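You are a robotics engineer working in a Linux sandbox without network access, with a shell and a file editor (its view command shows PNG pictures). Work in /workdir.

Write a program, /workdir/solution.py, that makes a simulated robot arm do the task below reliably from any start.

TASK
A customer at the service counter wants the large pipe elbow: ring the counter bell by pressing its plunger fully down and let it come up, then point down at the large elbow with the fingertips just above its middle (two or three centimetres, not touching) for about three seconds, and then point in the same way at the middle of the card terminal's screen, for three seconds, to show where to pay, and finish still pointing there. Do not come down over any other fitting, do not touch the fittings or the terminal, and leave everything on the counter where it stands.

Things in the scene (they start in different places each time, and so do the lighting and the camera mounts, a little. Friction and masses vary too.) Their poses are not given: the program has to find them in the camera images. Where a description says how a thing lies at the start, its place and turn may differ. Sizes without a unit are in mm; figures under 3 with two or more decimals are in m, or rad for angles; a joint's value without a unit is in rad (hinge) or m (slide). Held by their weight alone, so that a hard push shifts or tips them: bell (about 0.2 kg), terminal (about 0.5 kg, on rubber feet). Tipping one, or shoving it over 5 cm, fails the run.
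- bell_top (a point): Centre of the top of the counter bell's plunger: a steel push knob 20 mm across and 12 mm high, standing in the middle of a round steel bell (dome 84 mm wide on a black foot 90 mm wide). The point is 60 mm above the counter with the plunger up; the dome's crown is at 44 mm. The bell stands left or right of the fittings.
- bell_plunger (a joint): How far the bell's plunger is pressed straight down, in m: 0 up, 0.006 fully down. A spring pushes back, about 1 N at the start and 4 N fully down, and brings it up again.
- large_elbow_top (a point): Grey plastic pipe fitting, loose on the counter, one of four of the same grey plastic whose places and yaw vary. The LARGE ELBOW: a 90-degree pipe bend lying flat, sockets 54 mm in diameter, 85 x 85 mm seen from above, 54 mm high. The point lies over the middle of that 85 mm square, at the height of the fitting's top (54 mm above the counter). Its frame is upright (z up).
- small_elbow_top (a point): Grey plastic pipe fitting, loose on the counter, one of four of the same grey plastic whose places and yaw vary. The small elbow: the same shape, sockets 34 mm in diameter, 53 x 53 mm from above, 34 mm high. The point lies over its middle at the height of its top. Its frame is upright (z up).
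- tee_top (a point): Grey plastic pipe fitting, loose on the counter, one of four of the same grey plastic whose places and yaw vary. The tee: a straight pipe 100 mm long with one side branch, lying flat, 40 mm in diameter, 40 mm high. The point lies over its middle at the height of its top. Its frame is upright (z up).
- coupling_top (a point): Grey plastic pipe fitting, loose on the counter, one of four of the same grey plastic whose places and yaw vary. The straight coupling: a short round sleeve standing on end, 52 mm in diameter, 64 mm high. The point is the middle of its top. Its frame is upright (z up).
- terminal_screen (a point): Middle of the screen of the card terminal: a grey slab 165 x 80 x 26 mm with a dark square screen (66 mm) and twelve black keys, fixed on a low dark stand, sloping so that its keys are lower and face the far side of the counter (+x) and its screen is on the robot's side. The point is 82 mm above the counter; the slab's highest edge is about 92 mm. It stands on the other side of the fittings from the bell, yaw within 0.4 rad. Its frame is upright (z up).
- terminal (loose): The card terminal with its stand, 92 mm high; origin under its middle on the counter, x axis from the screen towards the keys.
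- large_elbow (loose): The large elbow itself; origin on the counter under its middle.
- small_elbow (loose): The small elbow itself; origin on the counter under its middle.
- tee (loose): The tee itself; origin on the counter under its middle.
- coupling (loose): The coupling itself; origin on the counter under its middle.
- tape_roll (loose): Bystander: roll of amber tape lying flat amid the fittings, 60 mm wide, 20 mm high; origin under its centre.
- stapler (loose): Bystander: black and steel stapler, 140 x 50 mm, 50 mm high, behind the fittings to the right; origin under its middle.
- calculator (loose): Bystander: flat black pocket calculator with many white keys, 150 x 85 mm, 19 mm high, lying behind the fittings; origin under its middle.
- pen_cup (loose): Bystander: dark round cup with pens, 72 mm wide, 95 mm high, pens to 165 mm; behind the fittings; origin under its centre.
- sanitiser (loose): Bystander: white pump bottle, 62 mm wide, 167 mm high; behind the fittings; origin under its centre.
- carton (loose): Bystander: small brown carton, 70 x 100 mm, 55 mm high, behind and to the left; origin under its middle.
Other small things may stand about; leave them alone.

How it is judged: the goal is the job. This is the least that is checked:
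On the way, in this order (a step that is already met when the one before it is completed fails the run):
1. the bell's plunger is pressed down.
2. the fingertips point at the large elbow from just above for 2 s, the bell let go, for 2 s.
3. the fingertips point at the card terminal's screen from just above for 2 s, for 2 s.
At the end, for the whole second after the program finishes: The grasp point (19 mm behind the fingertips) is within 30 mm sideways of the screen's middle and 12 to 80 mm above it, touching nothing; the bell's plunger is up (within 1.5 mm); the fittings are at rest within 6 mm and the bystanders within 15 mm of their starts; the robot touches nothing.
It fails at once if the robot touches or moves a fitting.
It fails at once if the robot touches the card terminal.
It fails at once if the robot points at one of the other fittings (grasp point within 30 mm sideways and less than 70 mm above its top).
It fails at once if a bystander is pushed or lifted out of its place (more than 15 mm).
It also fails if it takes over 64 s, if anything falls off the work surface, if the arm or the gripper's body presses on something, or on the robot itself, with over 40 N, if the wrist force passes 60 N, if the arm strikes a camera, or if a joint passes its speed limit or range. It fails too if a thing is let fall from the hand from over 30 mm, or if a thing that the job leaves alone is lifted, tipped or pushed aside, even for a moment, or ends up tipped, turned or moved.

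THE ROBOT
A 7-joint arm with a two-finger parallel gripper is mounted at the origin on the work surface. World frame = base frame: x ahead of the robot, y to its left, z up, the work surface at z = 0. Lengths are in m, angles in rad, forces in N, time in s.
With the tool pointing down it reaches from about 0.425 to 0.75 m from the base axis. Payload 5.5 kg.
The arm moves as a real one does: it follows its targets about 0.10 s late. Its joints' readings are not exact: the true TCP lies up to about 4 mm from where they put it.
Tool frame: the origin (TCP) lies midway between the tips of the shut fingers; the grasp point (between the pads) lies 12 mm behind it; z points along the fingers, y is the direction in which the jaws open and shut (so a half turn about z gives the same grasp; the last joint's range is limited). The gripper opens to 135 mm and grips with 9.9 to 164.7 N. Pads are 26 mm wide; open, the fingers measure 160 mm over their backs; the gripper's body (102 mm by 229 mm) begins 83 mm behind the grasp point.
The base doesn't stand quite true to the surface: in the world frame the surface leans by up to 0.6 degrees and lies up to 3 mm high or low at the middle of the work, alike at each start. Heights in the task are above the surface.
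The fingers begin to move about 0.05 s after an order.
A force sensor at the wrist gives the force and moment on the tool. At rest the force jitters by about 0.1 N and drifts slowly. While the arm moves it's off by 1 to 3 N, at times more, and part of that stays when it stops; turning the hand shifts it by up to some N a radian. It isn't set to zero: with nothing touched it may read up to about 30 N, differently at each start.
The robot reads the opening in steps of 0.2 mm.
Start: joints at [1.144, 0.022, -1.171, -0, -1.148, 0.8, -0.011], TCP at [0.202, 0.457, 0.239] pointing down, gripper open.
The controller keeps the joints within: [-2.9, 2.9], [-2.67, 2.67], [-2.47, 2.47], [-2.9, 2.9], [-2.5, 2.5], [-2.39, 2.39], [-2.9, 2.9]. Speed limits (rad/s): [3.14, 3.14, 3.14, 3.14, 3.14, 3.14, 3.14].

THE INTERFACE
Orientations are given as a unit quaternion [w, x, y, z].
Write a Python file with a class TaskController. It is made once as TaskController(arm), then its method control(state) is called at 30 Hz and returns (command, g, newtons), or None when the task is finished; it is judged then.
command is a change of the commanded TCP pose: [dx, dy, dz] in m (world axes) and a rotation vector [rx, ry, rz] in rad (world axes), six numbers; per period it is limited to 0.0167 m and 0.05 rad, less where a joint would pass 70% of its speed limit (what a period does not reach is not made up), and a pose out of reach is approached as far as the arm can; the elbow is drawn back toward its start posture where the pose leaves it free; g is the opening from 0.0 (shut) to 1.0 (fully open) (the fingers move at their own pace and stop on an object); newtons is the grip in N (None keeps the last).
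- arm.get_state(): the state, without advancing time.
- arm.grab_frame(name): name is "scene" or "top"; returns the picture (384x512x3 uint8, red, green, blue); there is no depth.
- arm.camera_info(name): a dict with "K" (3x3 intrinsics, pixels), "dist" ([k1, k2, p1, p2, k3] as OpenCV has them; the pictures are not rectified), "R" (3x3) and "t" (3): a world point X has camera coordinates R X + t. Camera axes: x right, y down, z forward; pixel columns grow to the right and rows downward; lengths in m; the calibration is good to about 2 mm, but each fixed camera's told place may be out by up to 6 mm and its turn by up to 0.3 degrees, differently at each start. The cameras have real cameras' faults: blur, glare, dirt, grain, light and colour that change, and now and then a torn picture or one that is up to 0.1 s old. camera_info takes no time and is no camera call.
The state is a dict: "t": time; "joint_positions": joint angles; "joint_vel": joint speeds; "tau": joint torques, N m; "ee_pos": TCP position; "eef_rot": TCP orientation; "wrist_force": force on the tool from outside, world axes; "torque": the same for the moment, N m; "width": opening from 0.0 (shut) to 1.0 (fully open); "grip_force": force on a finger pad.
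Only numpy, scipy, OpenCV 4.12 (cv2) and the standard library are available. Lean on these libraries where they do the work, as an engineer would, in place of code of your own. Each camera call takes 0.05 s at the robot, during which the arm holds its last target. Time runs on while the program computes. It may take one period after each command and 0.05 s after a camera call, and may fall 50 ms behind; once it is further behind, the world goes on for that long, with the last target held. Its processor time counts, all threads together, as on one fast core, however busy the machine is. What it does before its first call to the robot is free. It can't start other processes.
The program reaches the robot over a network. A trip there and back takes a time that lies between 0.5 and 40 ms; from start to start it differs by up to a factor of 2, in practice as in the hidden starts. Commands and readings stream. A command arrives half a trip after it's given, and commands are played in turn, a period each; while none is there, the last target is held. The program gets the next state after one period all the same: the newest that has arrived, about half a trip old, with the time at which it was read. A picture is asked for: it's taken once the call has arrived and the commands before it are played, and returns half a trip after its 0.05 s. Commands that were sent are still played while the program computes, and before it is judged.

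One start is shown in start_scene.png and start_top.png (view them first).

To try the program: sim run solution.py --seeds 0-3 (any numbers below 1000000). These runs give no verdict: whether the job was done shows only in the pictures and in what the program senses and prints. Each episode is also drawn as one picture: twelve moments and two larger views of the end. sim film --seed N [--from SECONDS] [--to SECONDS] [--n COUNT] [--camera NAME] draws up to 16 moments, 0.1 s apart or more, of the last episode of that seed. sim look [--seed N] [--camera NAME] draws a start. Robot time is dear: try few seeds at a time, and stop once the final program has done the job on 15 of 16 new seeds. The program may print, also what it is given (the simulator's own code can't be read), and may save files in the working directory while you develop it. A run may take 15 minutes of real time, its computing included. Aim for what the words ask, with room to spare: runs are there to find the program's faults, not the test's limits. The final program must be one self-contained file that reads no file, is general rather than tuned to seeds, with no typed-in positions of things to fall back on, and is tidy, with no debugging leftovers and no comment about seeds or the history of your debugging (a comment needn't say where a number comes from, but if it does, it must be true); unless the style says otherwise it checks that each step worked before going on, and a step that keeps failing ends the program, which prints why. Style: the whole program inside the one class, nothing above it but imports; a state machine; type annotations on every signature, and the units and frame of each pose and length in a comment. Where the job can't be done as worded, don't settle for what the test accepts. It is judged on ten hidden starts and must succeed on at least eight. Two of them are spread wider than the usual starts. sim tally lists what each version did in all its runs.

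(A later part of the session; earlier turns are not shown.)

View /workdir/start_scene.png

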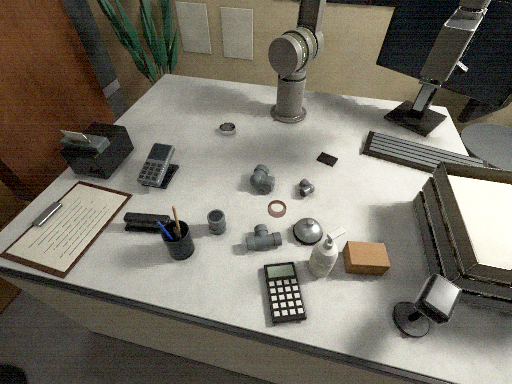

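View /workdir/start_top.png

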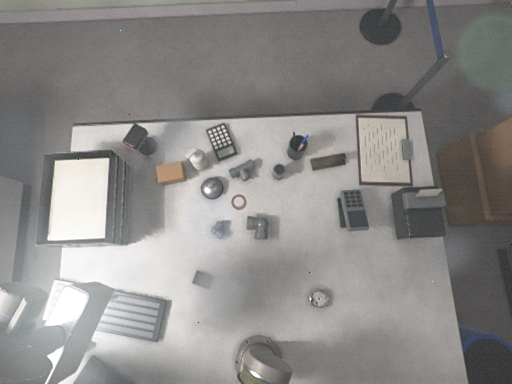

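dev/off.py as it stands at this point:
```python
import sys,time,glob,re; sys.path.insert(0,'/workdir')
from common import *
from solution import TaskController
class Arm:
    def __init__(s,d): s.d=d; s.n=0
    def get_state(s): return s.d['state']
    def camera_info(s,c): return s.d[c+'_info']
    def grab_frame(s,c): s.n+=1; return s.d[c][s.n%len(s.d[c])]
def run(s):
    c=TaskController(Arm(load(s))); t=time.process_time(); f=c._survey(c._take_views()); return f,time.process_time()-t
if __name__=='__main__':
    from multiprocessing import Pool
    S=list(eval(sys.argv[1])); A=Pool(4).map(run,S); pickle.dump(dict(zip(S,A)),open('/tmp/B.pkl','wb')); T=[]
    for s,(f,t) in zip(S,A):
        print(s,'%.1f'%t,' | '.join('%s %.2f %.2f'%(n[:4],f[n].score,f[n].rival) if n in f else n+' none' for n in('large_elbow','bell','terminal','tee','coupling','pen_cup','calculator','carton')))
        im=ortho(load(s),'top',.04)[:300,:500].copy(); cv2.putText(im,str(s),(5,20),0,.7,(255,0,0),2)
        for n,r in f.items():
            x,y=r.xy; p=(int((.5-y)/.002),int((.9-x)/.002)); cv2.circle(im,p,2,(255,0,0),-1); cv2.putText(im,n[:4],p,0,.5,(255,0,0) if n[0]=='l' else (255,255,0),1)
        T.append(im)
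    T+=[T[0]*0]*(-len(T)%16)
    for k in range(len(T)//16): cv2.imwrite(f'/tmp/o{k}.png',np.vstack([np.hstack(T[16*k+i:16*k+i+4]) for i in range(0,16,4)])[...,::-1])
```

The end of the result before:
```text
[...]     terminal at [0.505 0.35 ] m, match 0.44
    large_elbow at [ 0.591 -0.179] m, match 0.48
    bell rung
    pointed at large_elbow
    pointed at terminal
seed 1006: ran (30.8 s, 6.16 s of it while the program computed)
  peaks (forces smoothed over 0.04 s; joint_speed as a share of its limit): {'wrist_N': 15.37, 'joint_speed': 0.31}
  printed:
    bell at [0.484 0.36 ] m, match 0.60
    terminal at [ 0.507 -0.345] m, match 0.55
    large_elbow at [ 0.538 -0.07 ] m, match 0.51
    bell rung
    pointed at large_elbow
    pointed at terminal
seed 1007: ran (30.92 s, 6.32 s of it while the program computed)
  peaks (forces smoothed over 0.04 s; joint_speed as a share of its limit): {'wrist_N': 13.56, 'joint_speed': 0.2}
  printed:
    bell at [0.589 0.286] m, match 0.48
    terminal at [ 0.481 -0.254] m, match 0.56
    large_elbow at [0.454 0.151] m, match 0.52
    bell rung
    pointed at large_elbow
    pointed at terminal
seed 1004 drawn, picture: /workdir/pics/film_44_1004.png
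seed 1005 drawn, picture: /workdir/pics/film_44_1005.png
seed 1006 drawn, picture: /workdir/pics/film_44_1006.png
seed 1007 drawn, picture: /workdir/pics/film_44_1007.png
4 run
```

```bash
cd /workdir; sim run solution.py --seeds 1008-1011; sim run solution.py --seeds 1012-1015
cat > dev/sheet.py <<'E'
import cv2,glob,numpy as np,subprocess,re,sys
# per seed: start, bell press, elbow pointing (film tiles) and the large end view
for k in range(4):
    rows=[]
    for s in range(1000+4*k,1004+4*k):
        f=cv2.imread(glob.glob(f'/workdir/pics/film_*_{s}.png')[0])
        t=lambda i:cv2.resize(f[225*(i//4):225*(i//4)+225,300*(i%4):300*(i%4)+300][30:180,40:260],(495,338),interpolation=cv2.INTER_CUBIC)
        r=np.hstack([t(0),t(7),cv2.resize(f[675:,600:][60:360,80:520],(495,338)),cv2.resize(f[675:,:600][100:400,80:520],(495,338))]); cv2.putText(r,str(s),(5,20),0,.7,(0,0,255),2); rows.append(r)
    cv2.imwrite(f'/tmp/o{k}.png',np.vstack(rows))
E
python3 dev/sheet.py
```

View /tmp/o0.png

View /tmp/o1.png

View /tmp/o2.png

View /tmp/o3.png

```text
seed 1008: ran (31.22 s, 6.15 s of it while the program computed)
  peaks (forces smoothed over 0.04 s; joint_speed as a share of its limit): {'wrist_N': 13.76, 'joint_speed': 0.2}
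  printed:
    bell at [0.463 0.351] m, match 0.56
    terminal at [ 0.334 -0.402] m, match 0.54
    large_elbow at [ 0.462 -0.169] m, match 0.51
    bell rung
    pointed at large_elbow
    pointed at terminal
seed 1009: ran (30.26 s, 6.03 s of it while the program computed)
  peaks (forces smoothed over 0.04 s; joint_speed as a share of its limit): {'wrist_N': 14.1, 'joint_speed': 0.35}
  printed:
    bell at [0.402 0.36 ] m, match 0.63
    terminal at [ 0.549 -0.355] m, match 0.56
    large_elbow at [ 0.465 -0.117] m, match 0.55
    bell rung
    pointed at large_elbow
    pointed at terminal
seed 1010: ran (31.12 s, 6.12 s of it while the program computed)
  peaks (forces smoothed over 0.04 s; joint_speed as a share of its limit): {'wrist_N': 15.04, 'joint_speed': 0.21}
  printed:
    bell at [0.484 0.354] m, match 0.54
    terminal at [ 0.359 -0.391] m, match 0.54
    large_elbow at [0.468 0.142] m, match 0.50
    bell rung
    pointed at large_elbow
    pointed at terminal
seed 1011: ran (32.34 s, 6.09 s of it while the program computed)
  peaks (forces smoothed over 0.04 s; joint_speed as a share of its limit): {'wrist_N': 16.02, 'joint_speed': 0.22}
  printed:
    bell at [ 0.376 -0.255] m, match 0.65
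    terminal at [0.394 0.296] m, match 0.49
    large_elbow at [ 0.462 -0.05 ] m, match 0.53
    bell rung
    pointed at large_elbow
    pointed at terminal
seed 1008 drawn, picture: /workdir/pics/film_48_1008.png
seed 1009 drawn, picture: /workdir/pics/film_48_1009.png
seed 1010 drawn, picture: /workdir/pics/film_48_1010.png
seed 1011 drawn, picture: /workdir/pics/film_48_1011.png
4 run
seed 1012: ran (31.67 s, 6.38 s of it while the program computed)
  peaks (forces smoothed over 0.04 s; joint_speed as a share of its limit): {'wrist_N': 16.26, 'joint_speed': 0.17}
  printed:
    bell at [0.436 0.32 ] m, match 0.59
    terminal at [ 0.491 -0.4  ] m, match 0.53
    large_elbow at [0.641 0.171] m, match 0.48
    bell rung
    pointed at large_elbow
    pointed at terminal
seed 1013: ran (33.2 s, 6.48 s of it while the program computed)
  peaks (forces smoothed over 0.04 s; joint_speed as a share of its limit): {'wrist_N': 13.61, 'joint_speed': 0.2}
  printed:
    bell at [ 0.5   -0.224] m, match 0.58
    terminal at [0.372 0.287] m, match 0.48
    large_elbow at [ 0.582 -0.135] m, match 0.44
    bell rung
    pointed at large_elbow
    pointed at terminal
seed 1014: ran (30.89 s, 6.42 s of it while the program computed)
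  peaks (forces smoothed over 0.04 s; joint_speed as a share of its limit): {'wrist_N': 16.19, 'joint_speed': 0.2}
  printed:
    bell at [0.461 0.273] m, match 0.63
    terminal at [ 0.372 -0.35 ] m, match 0.54
    large_elbow at [ 0.434 -0.129] m, match 0.51
    bell rung
    pointed at large_elbow
    pointed at terminal
seed 1015: ran (31.15 s, 6.18 s of it while the program computed)
  peaks (forces smoothed over 0.04 s; joint_speed as a share of its limit): {'wrist_N': 13.73, 'joint_speed': 0.29}
  printed:
    bell at [0.532 0.285] m, match 0.60
    terminal at [ 0.401 -0.185] m, match 0.53
    large_elbow at [ 0.673 -0.189] m, match 0.48
    bell rung
    pointed at large_elbow
    pointed at terminal
seed 1012 drawn, picture: /workdir/pics/film_52_1012.png
seed 1013 drawn, picture: /workdir/pics/film_52_1013.png
seed 1014 drawn, picture: /workdir/pics/film_52_1014.png
seed 1015 drawn, picture: /workdir/pics/film_52_1015.png
4 run
```

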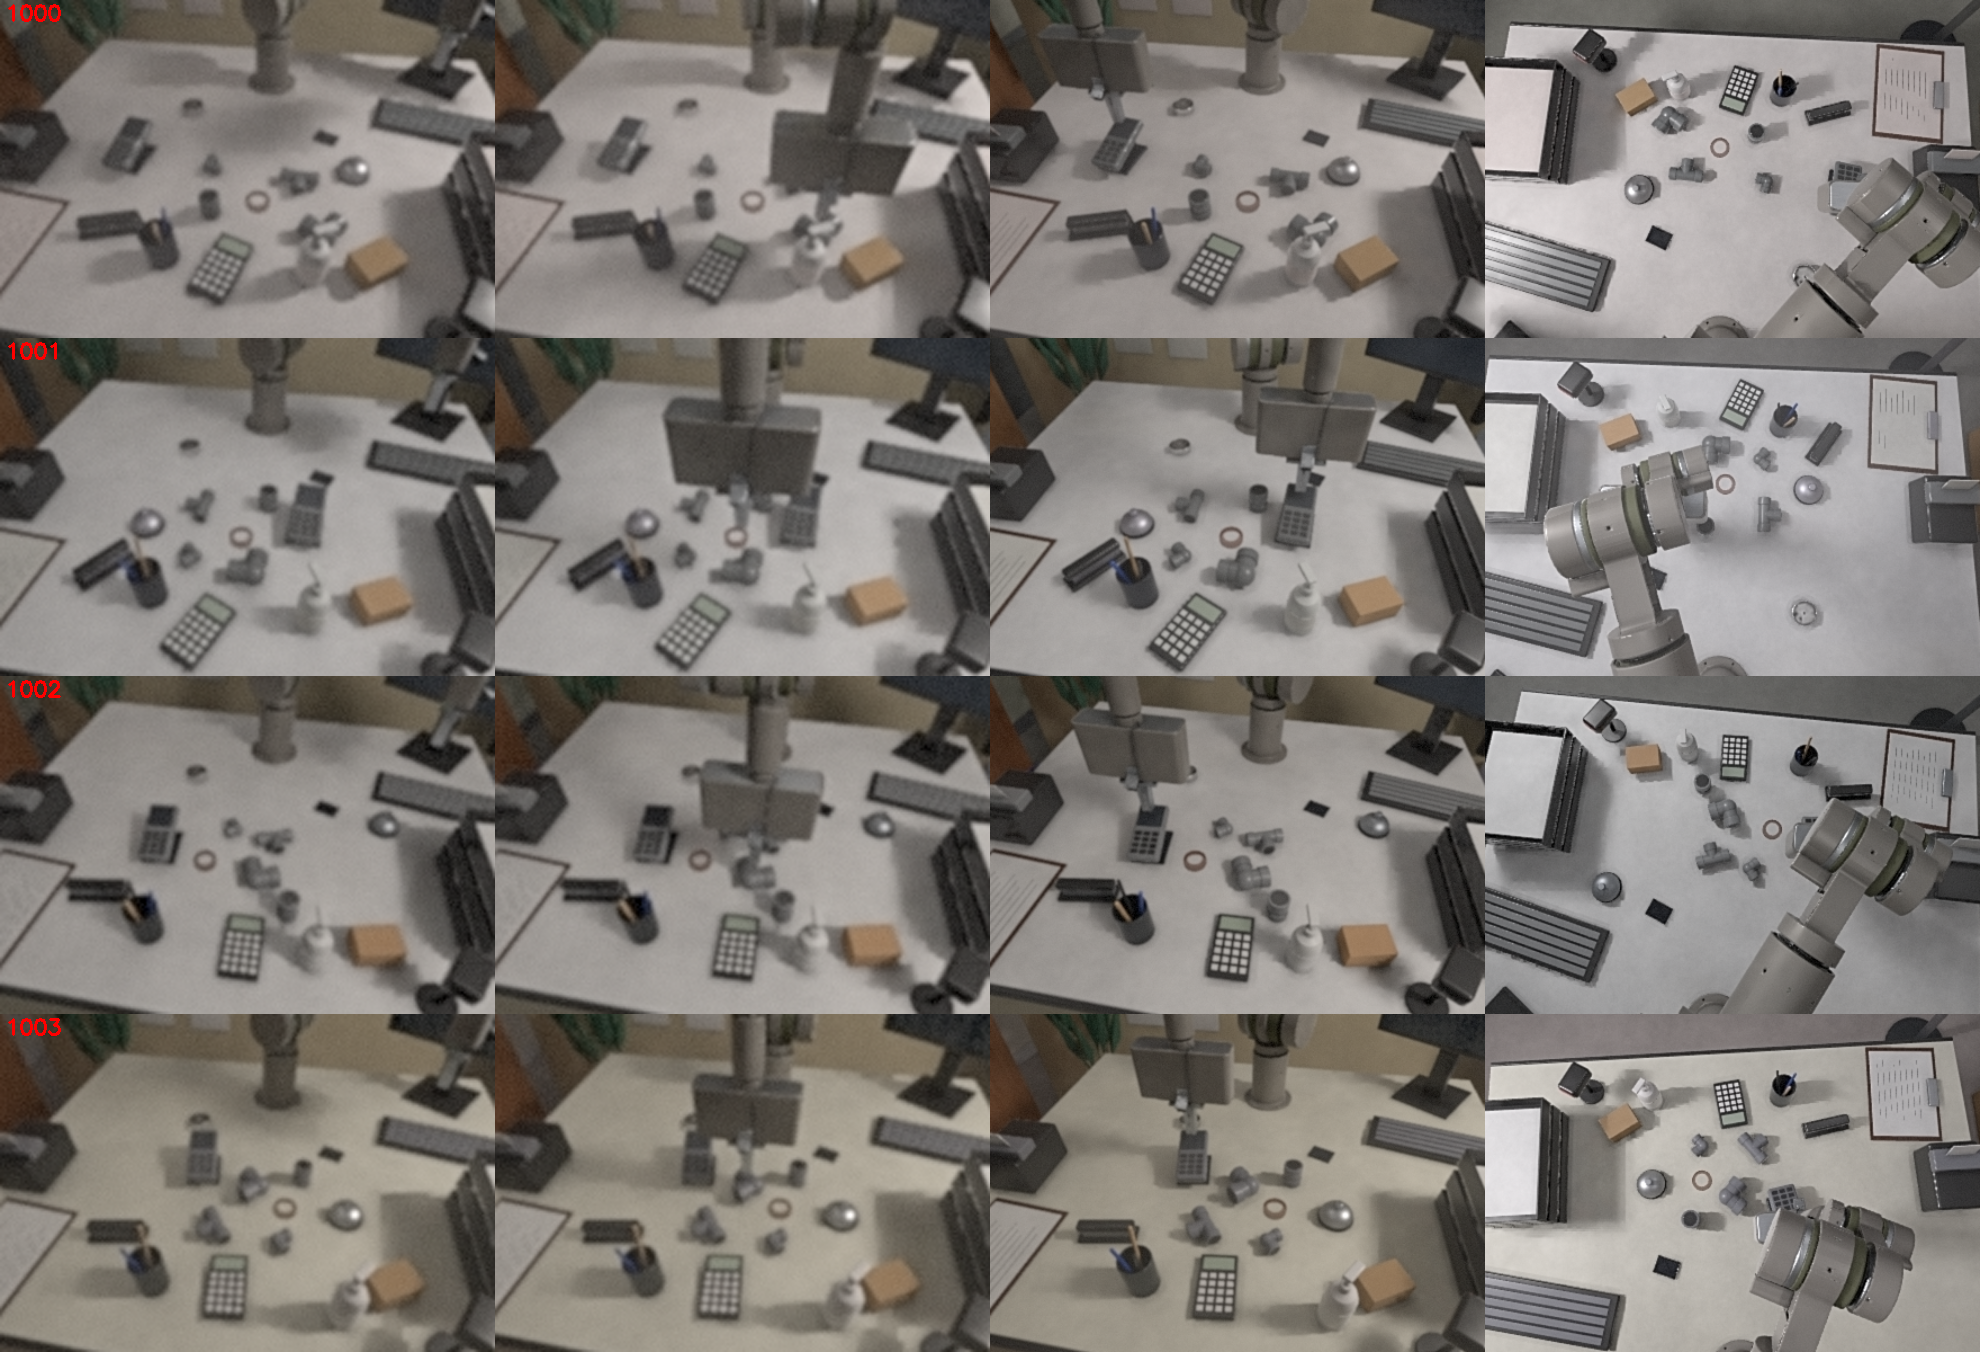

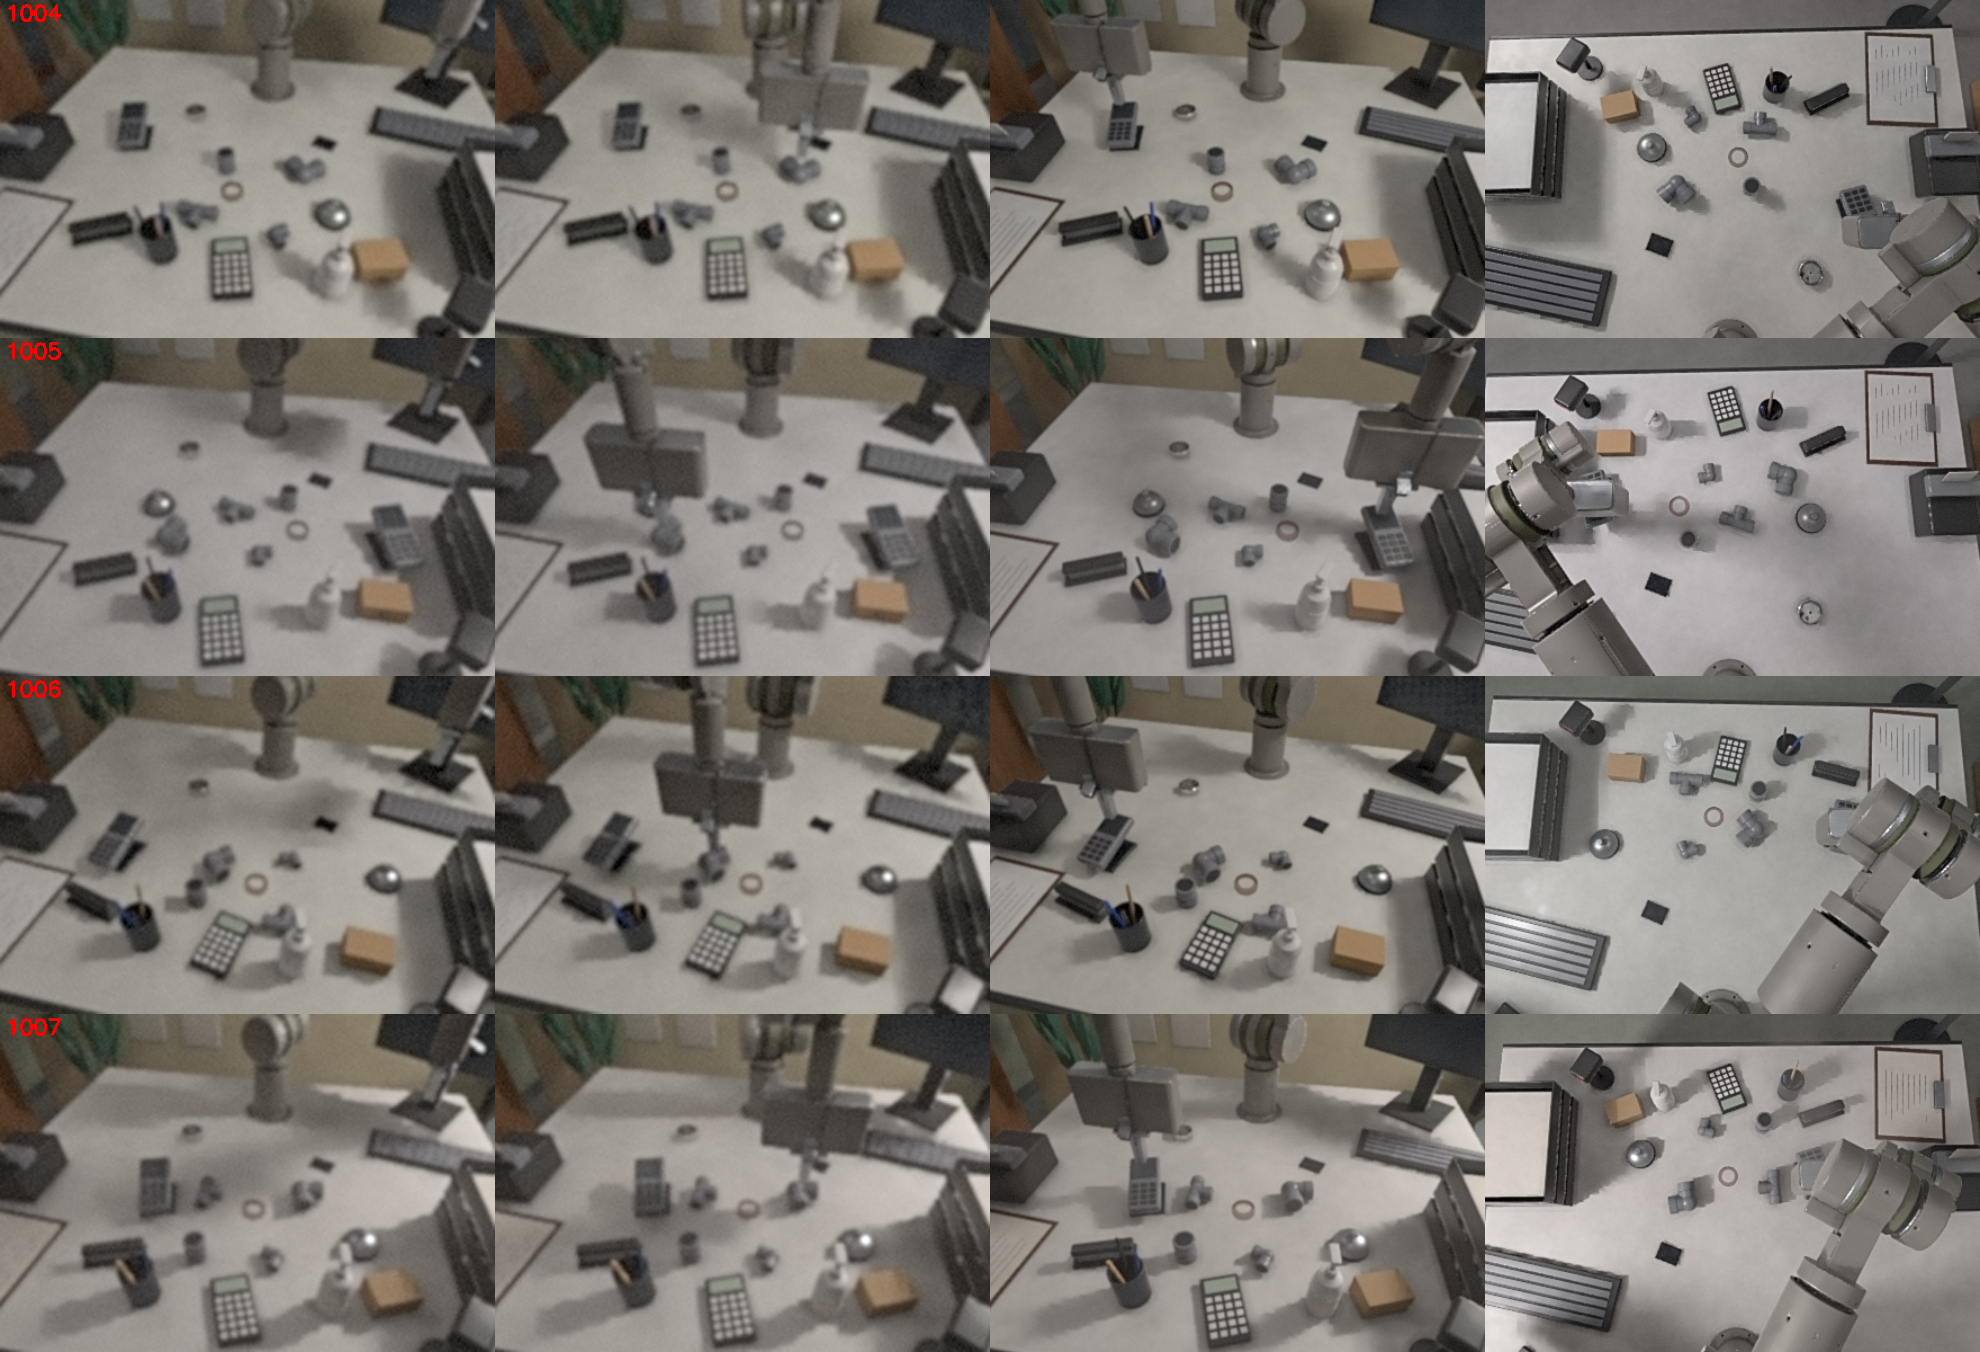

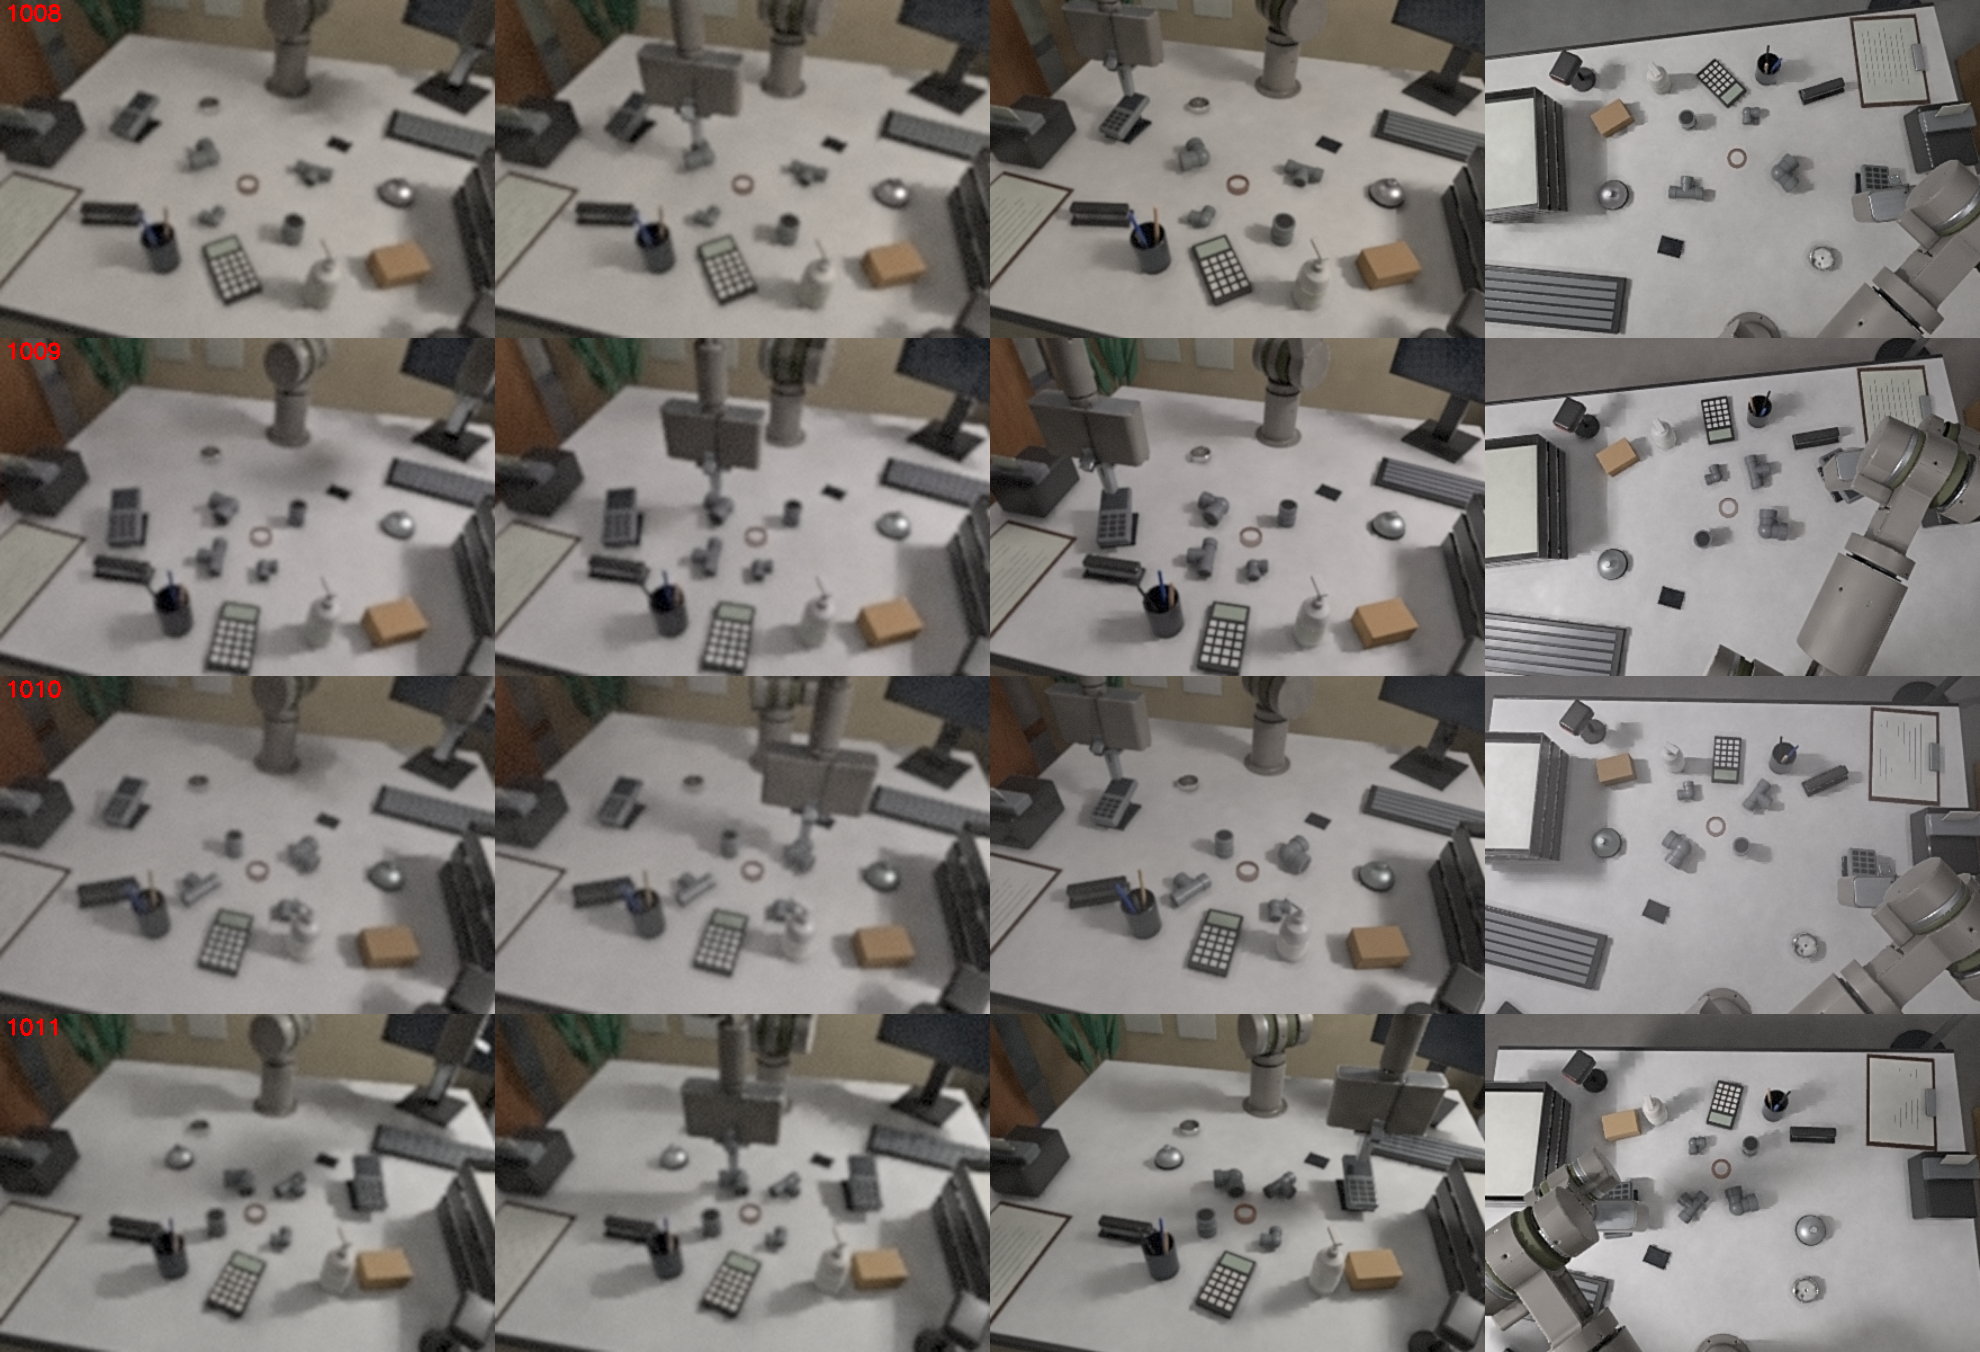

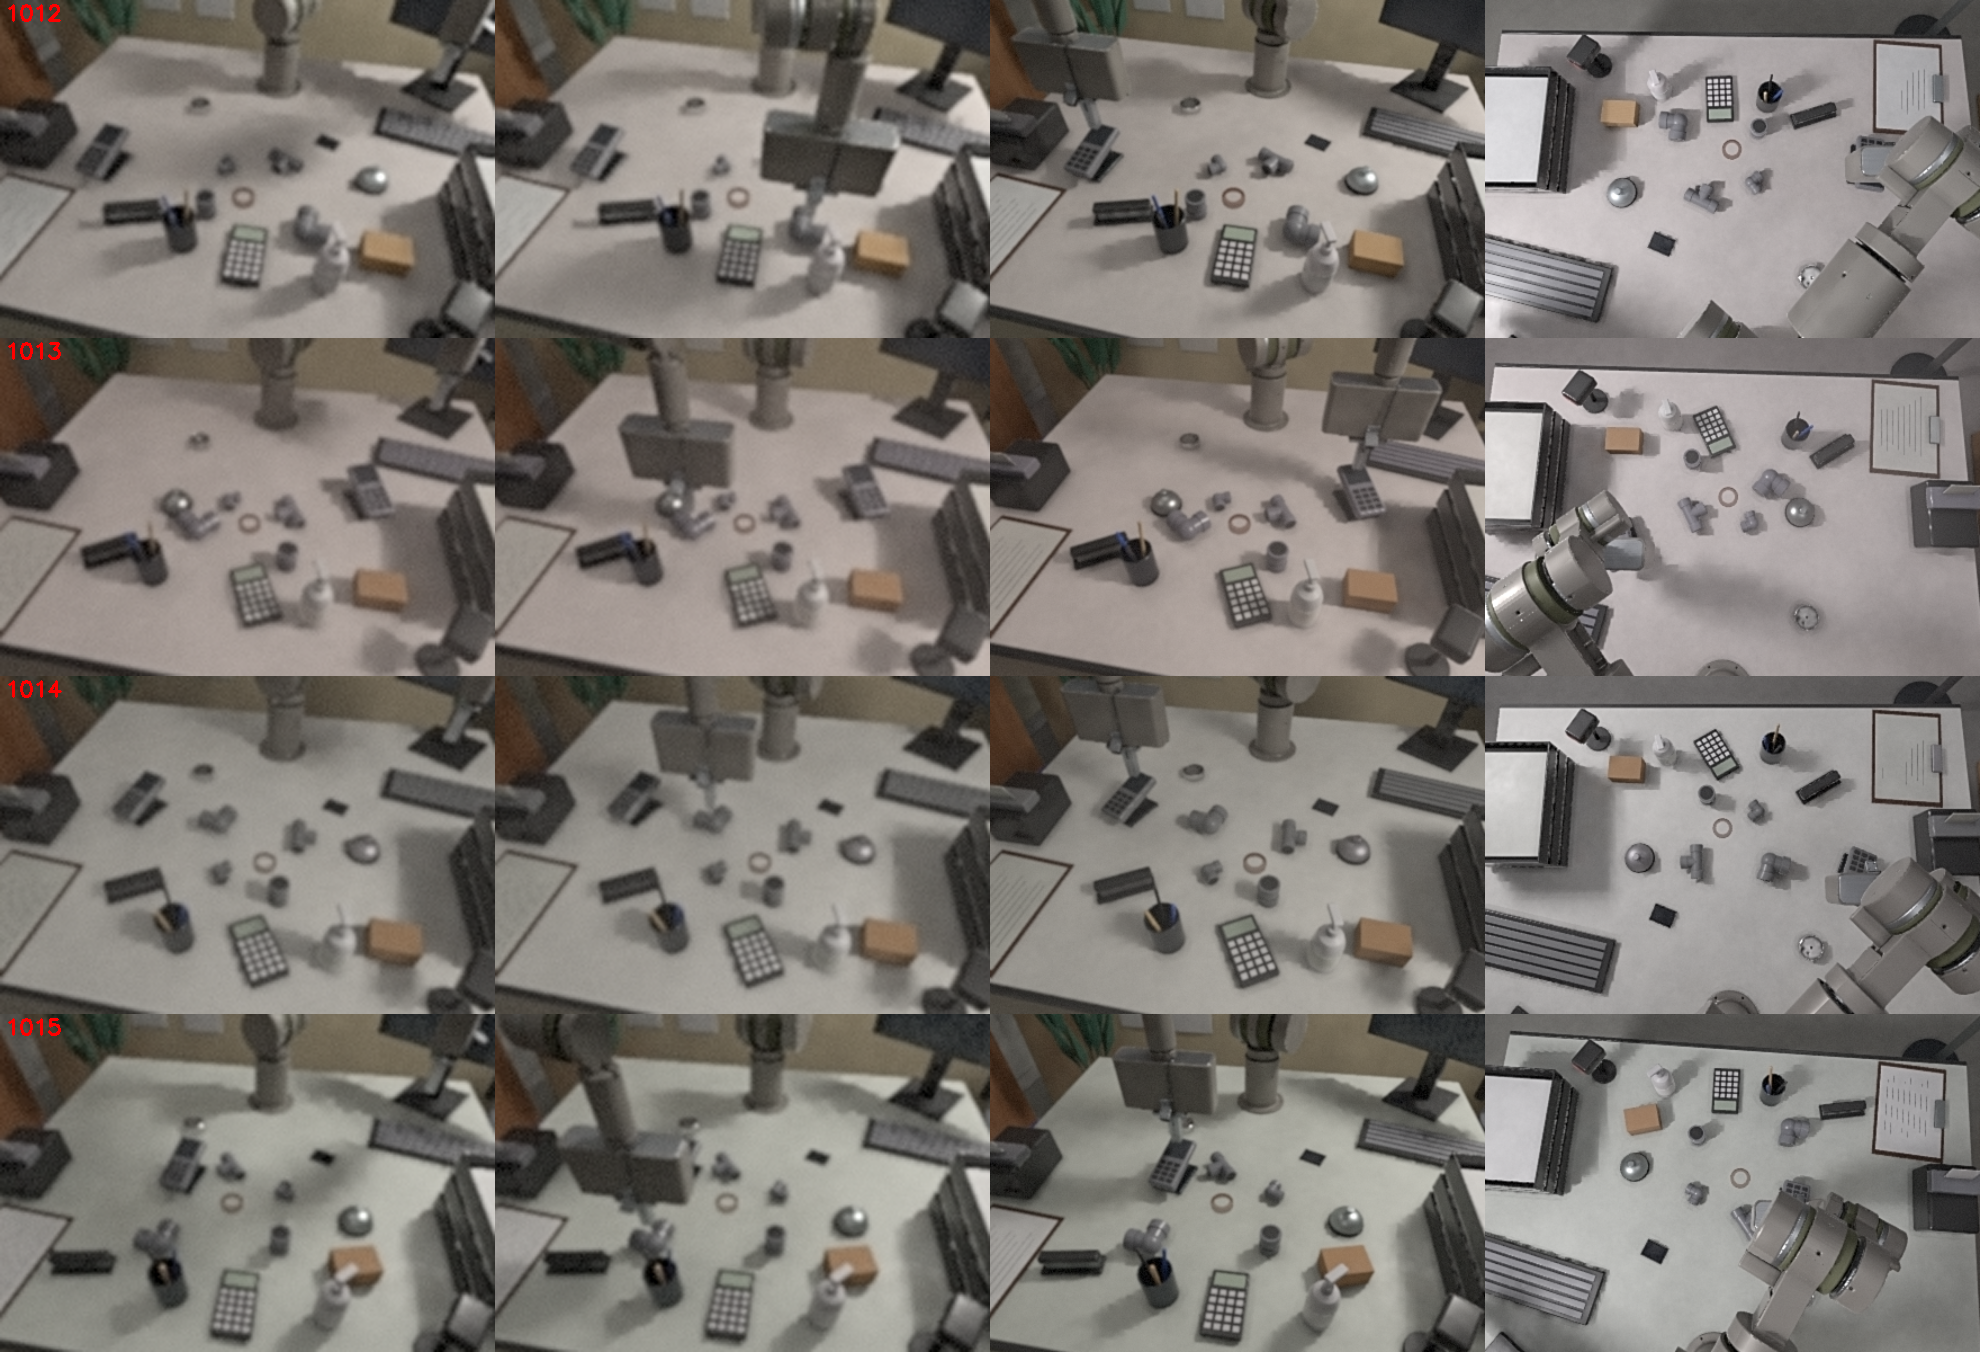

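```bash
cd /workdir; sim film --seed 1001 --from 20.5 --to 25.5 --n 6 --camera scene; sim tally | tail -20; ls pics | grep part
```

```text
picture: /workdir/pics/part_0_1001.png
version 1, dev/capture.py: 28 runs, on seeds 0-27; peak wrist force 0 N, highest fall 0 mm, largest shift of a thing to be left alone 0 mm
version 2, dev/logged.py: 2 runs, on seeds 1-2; peak wrist force 16 N, highest fall 0 mm, largest shift of a thing to be left alone 0 mm
version 3, dev/reach.py: 1 runs, on seeds 0; peak wrist force 2 N, highest fall 0 mm, largest shift of a thing to be left alone 0 mm
version 4, dev/logged.py: 3 runs, on seeds 3,19,24; peak wrist force 14 N, highest fall 0 mm, largest shift of a thing to be left alone 0 mm
version 5, dev/logged.py: 1 runs, on seeds 8; peak wrist force 16 N, highest fall 0 mm, largest shift of a thing to be left alone 0 mm
version 6, dev/logged.py: 1 runs, on seeds 10; peak wrist force 16 N, highest fall 0 mm, largest shift of a thing to be left alone 0 mm
version 7, solution.py as it stands: 16 runs, on seeds 1000-1015; peak wrist force 17 N, highest fall 0 mm, largest shift of a thing to be left alone 0 mm
part_0_1001.png
```

View /workdir/pics/part_0_1001.png

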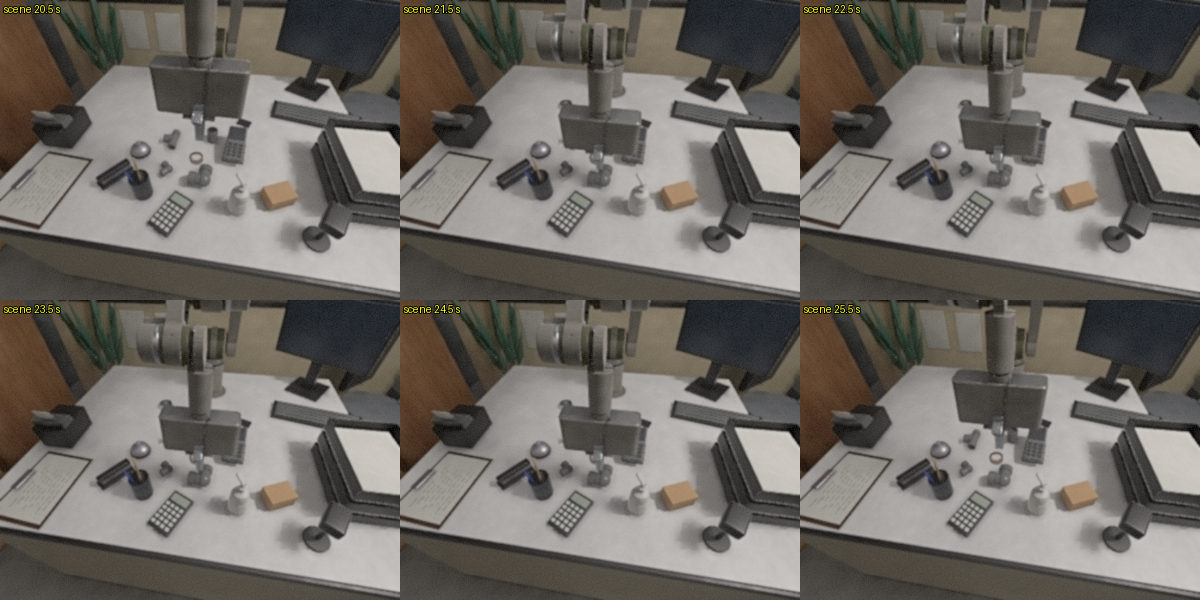

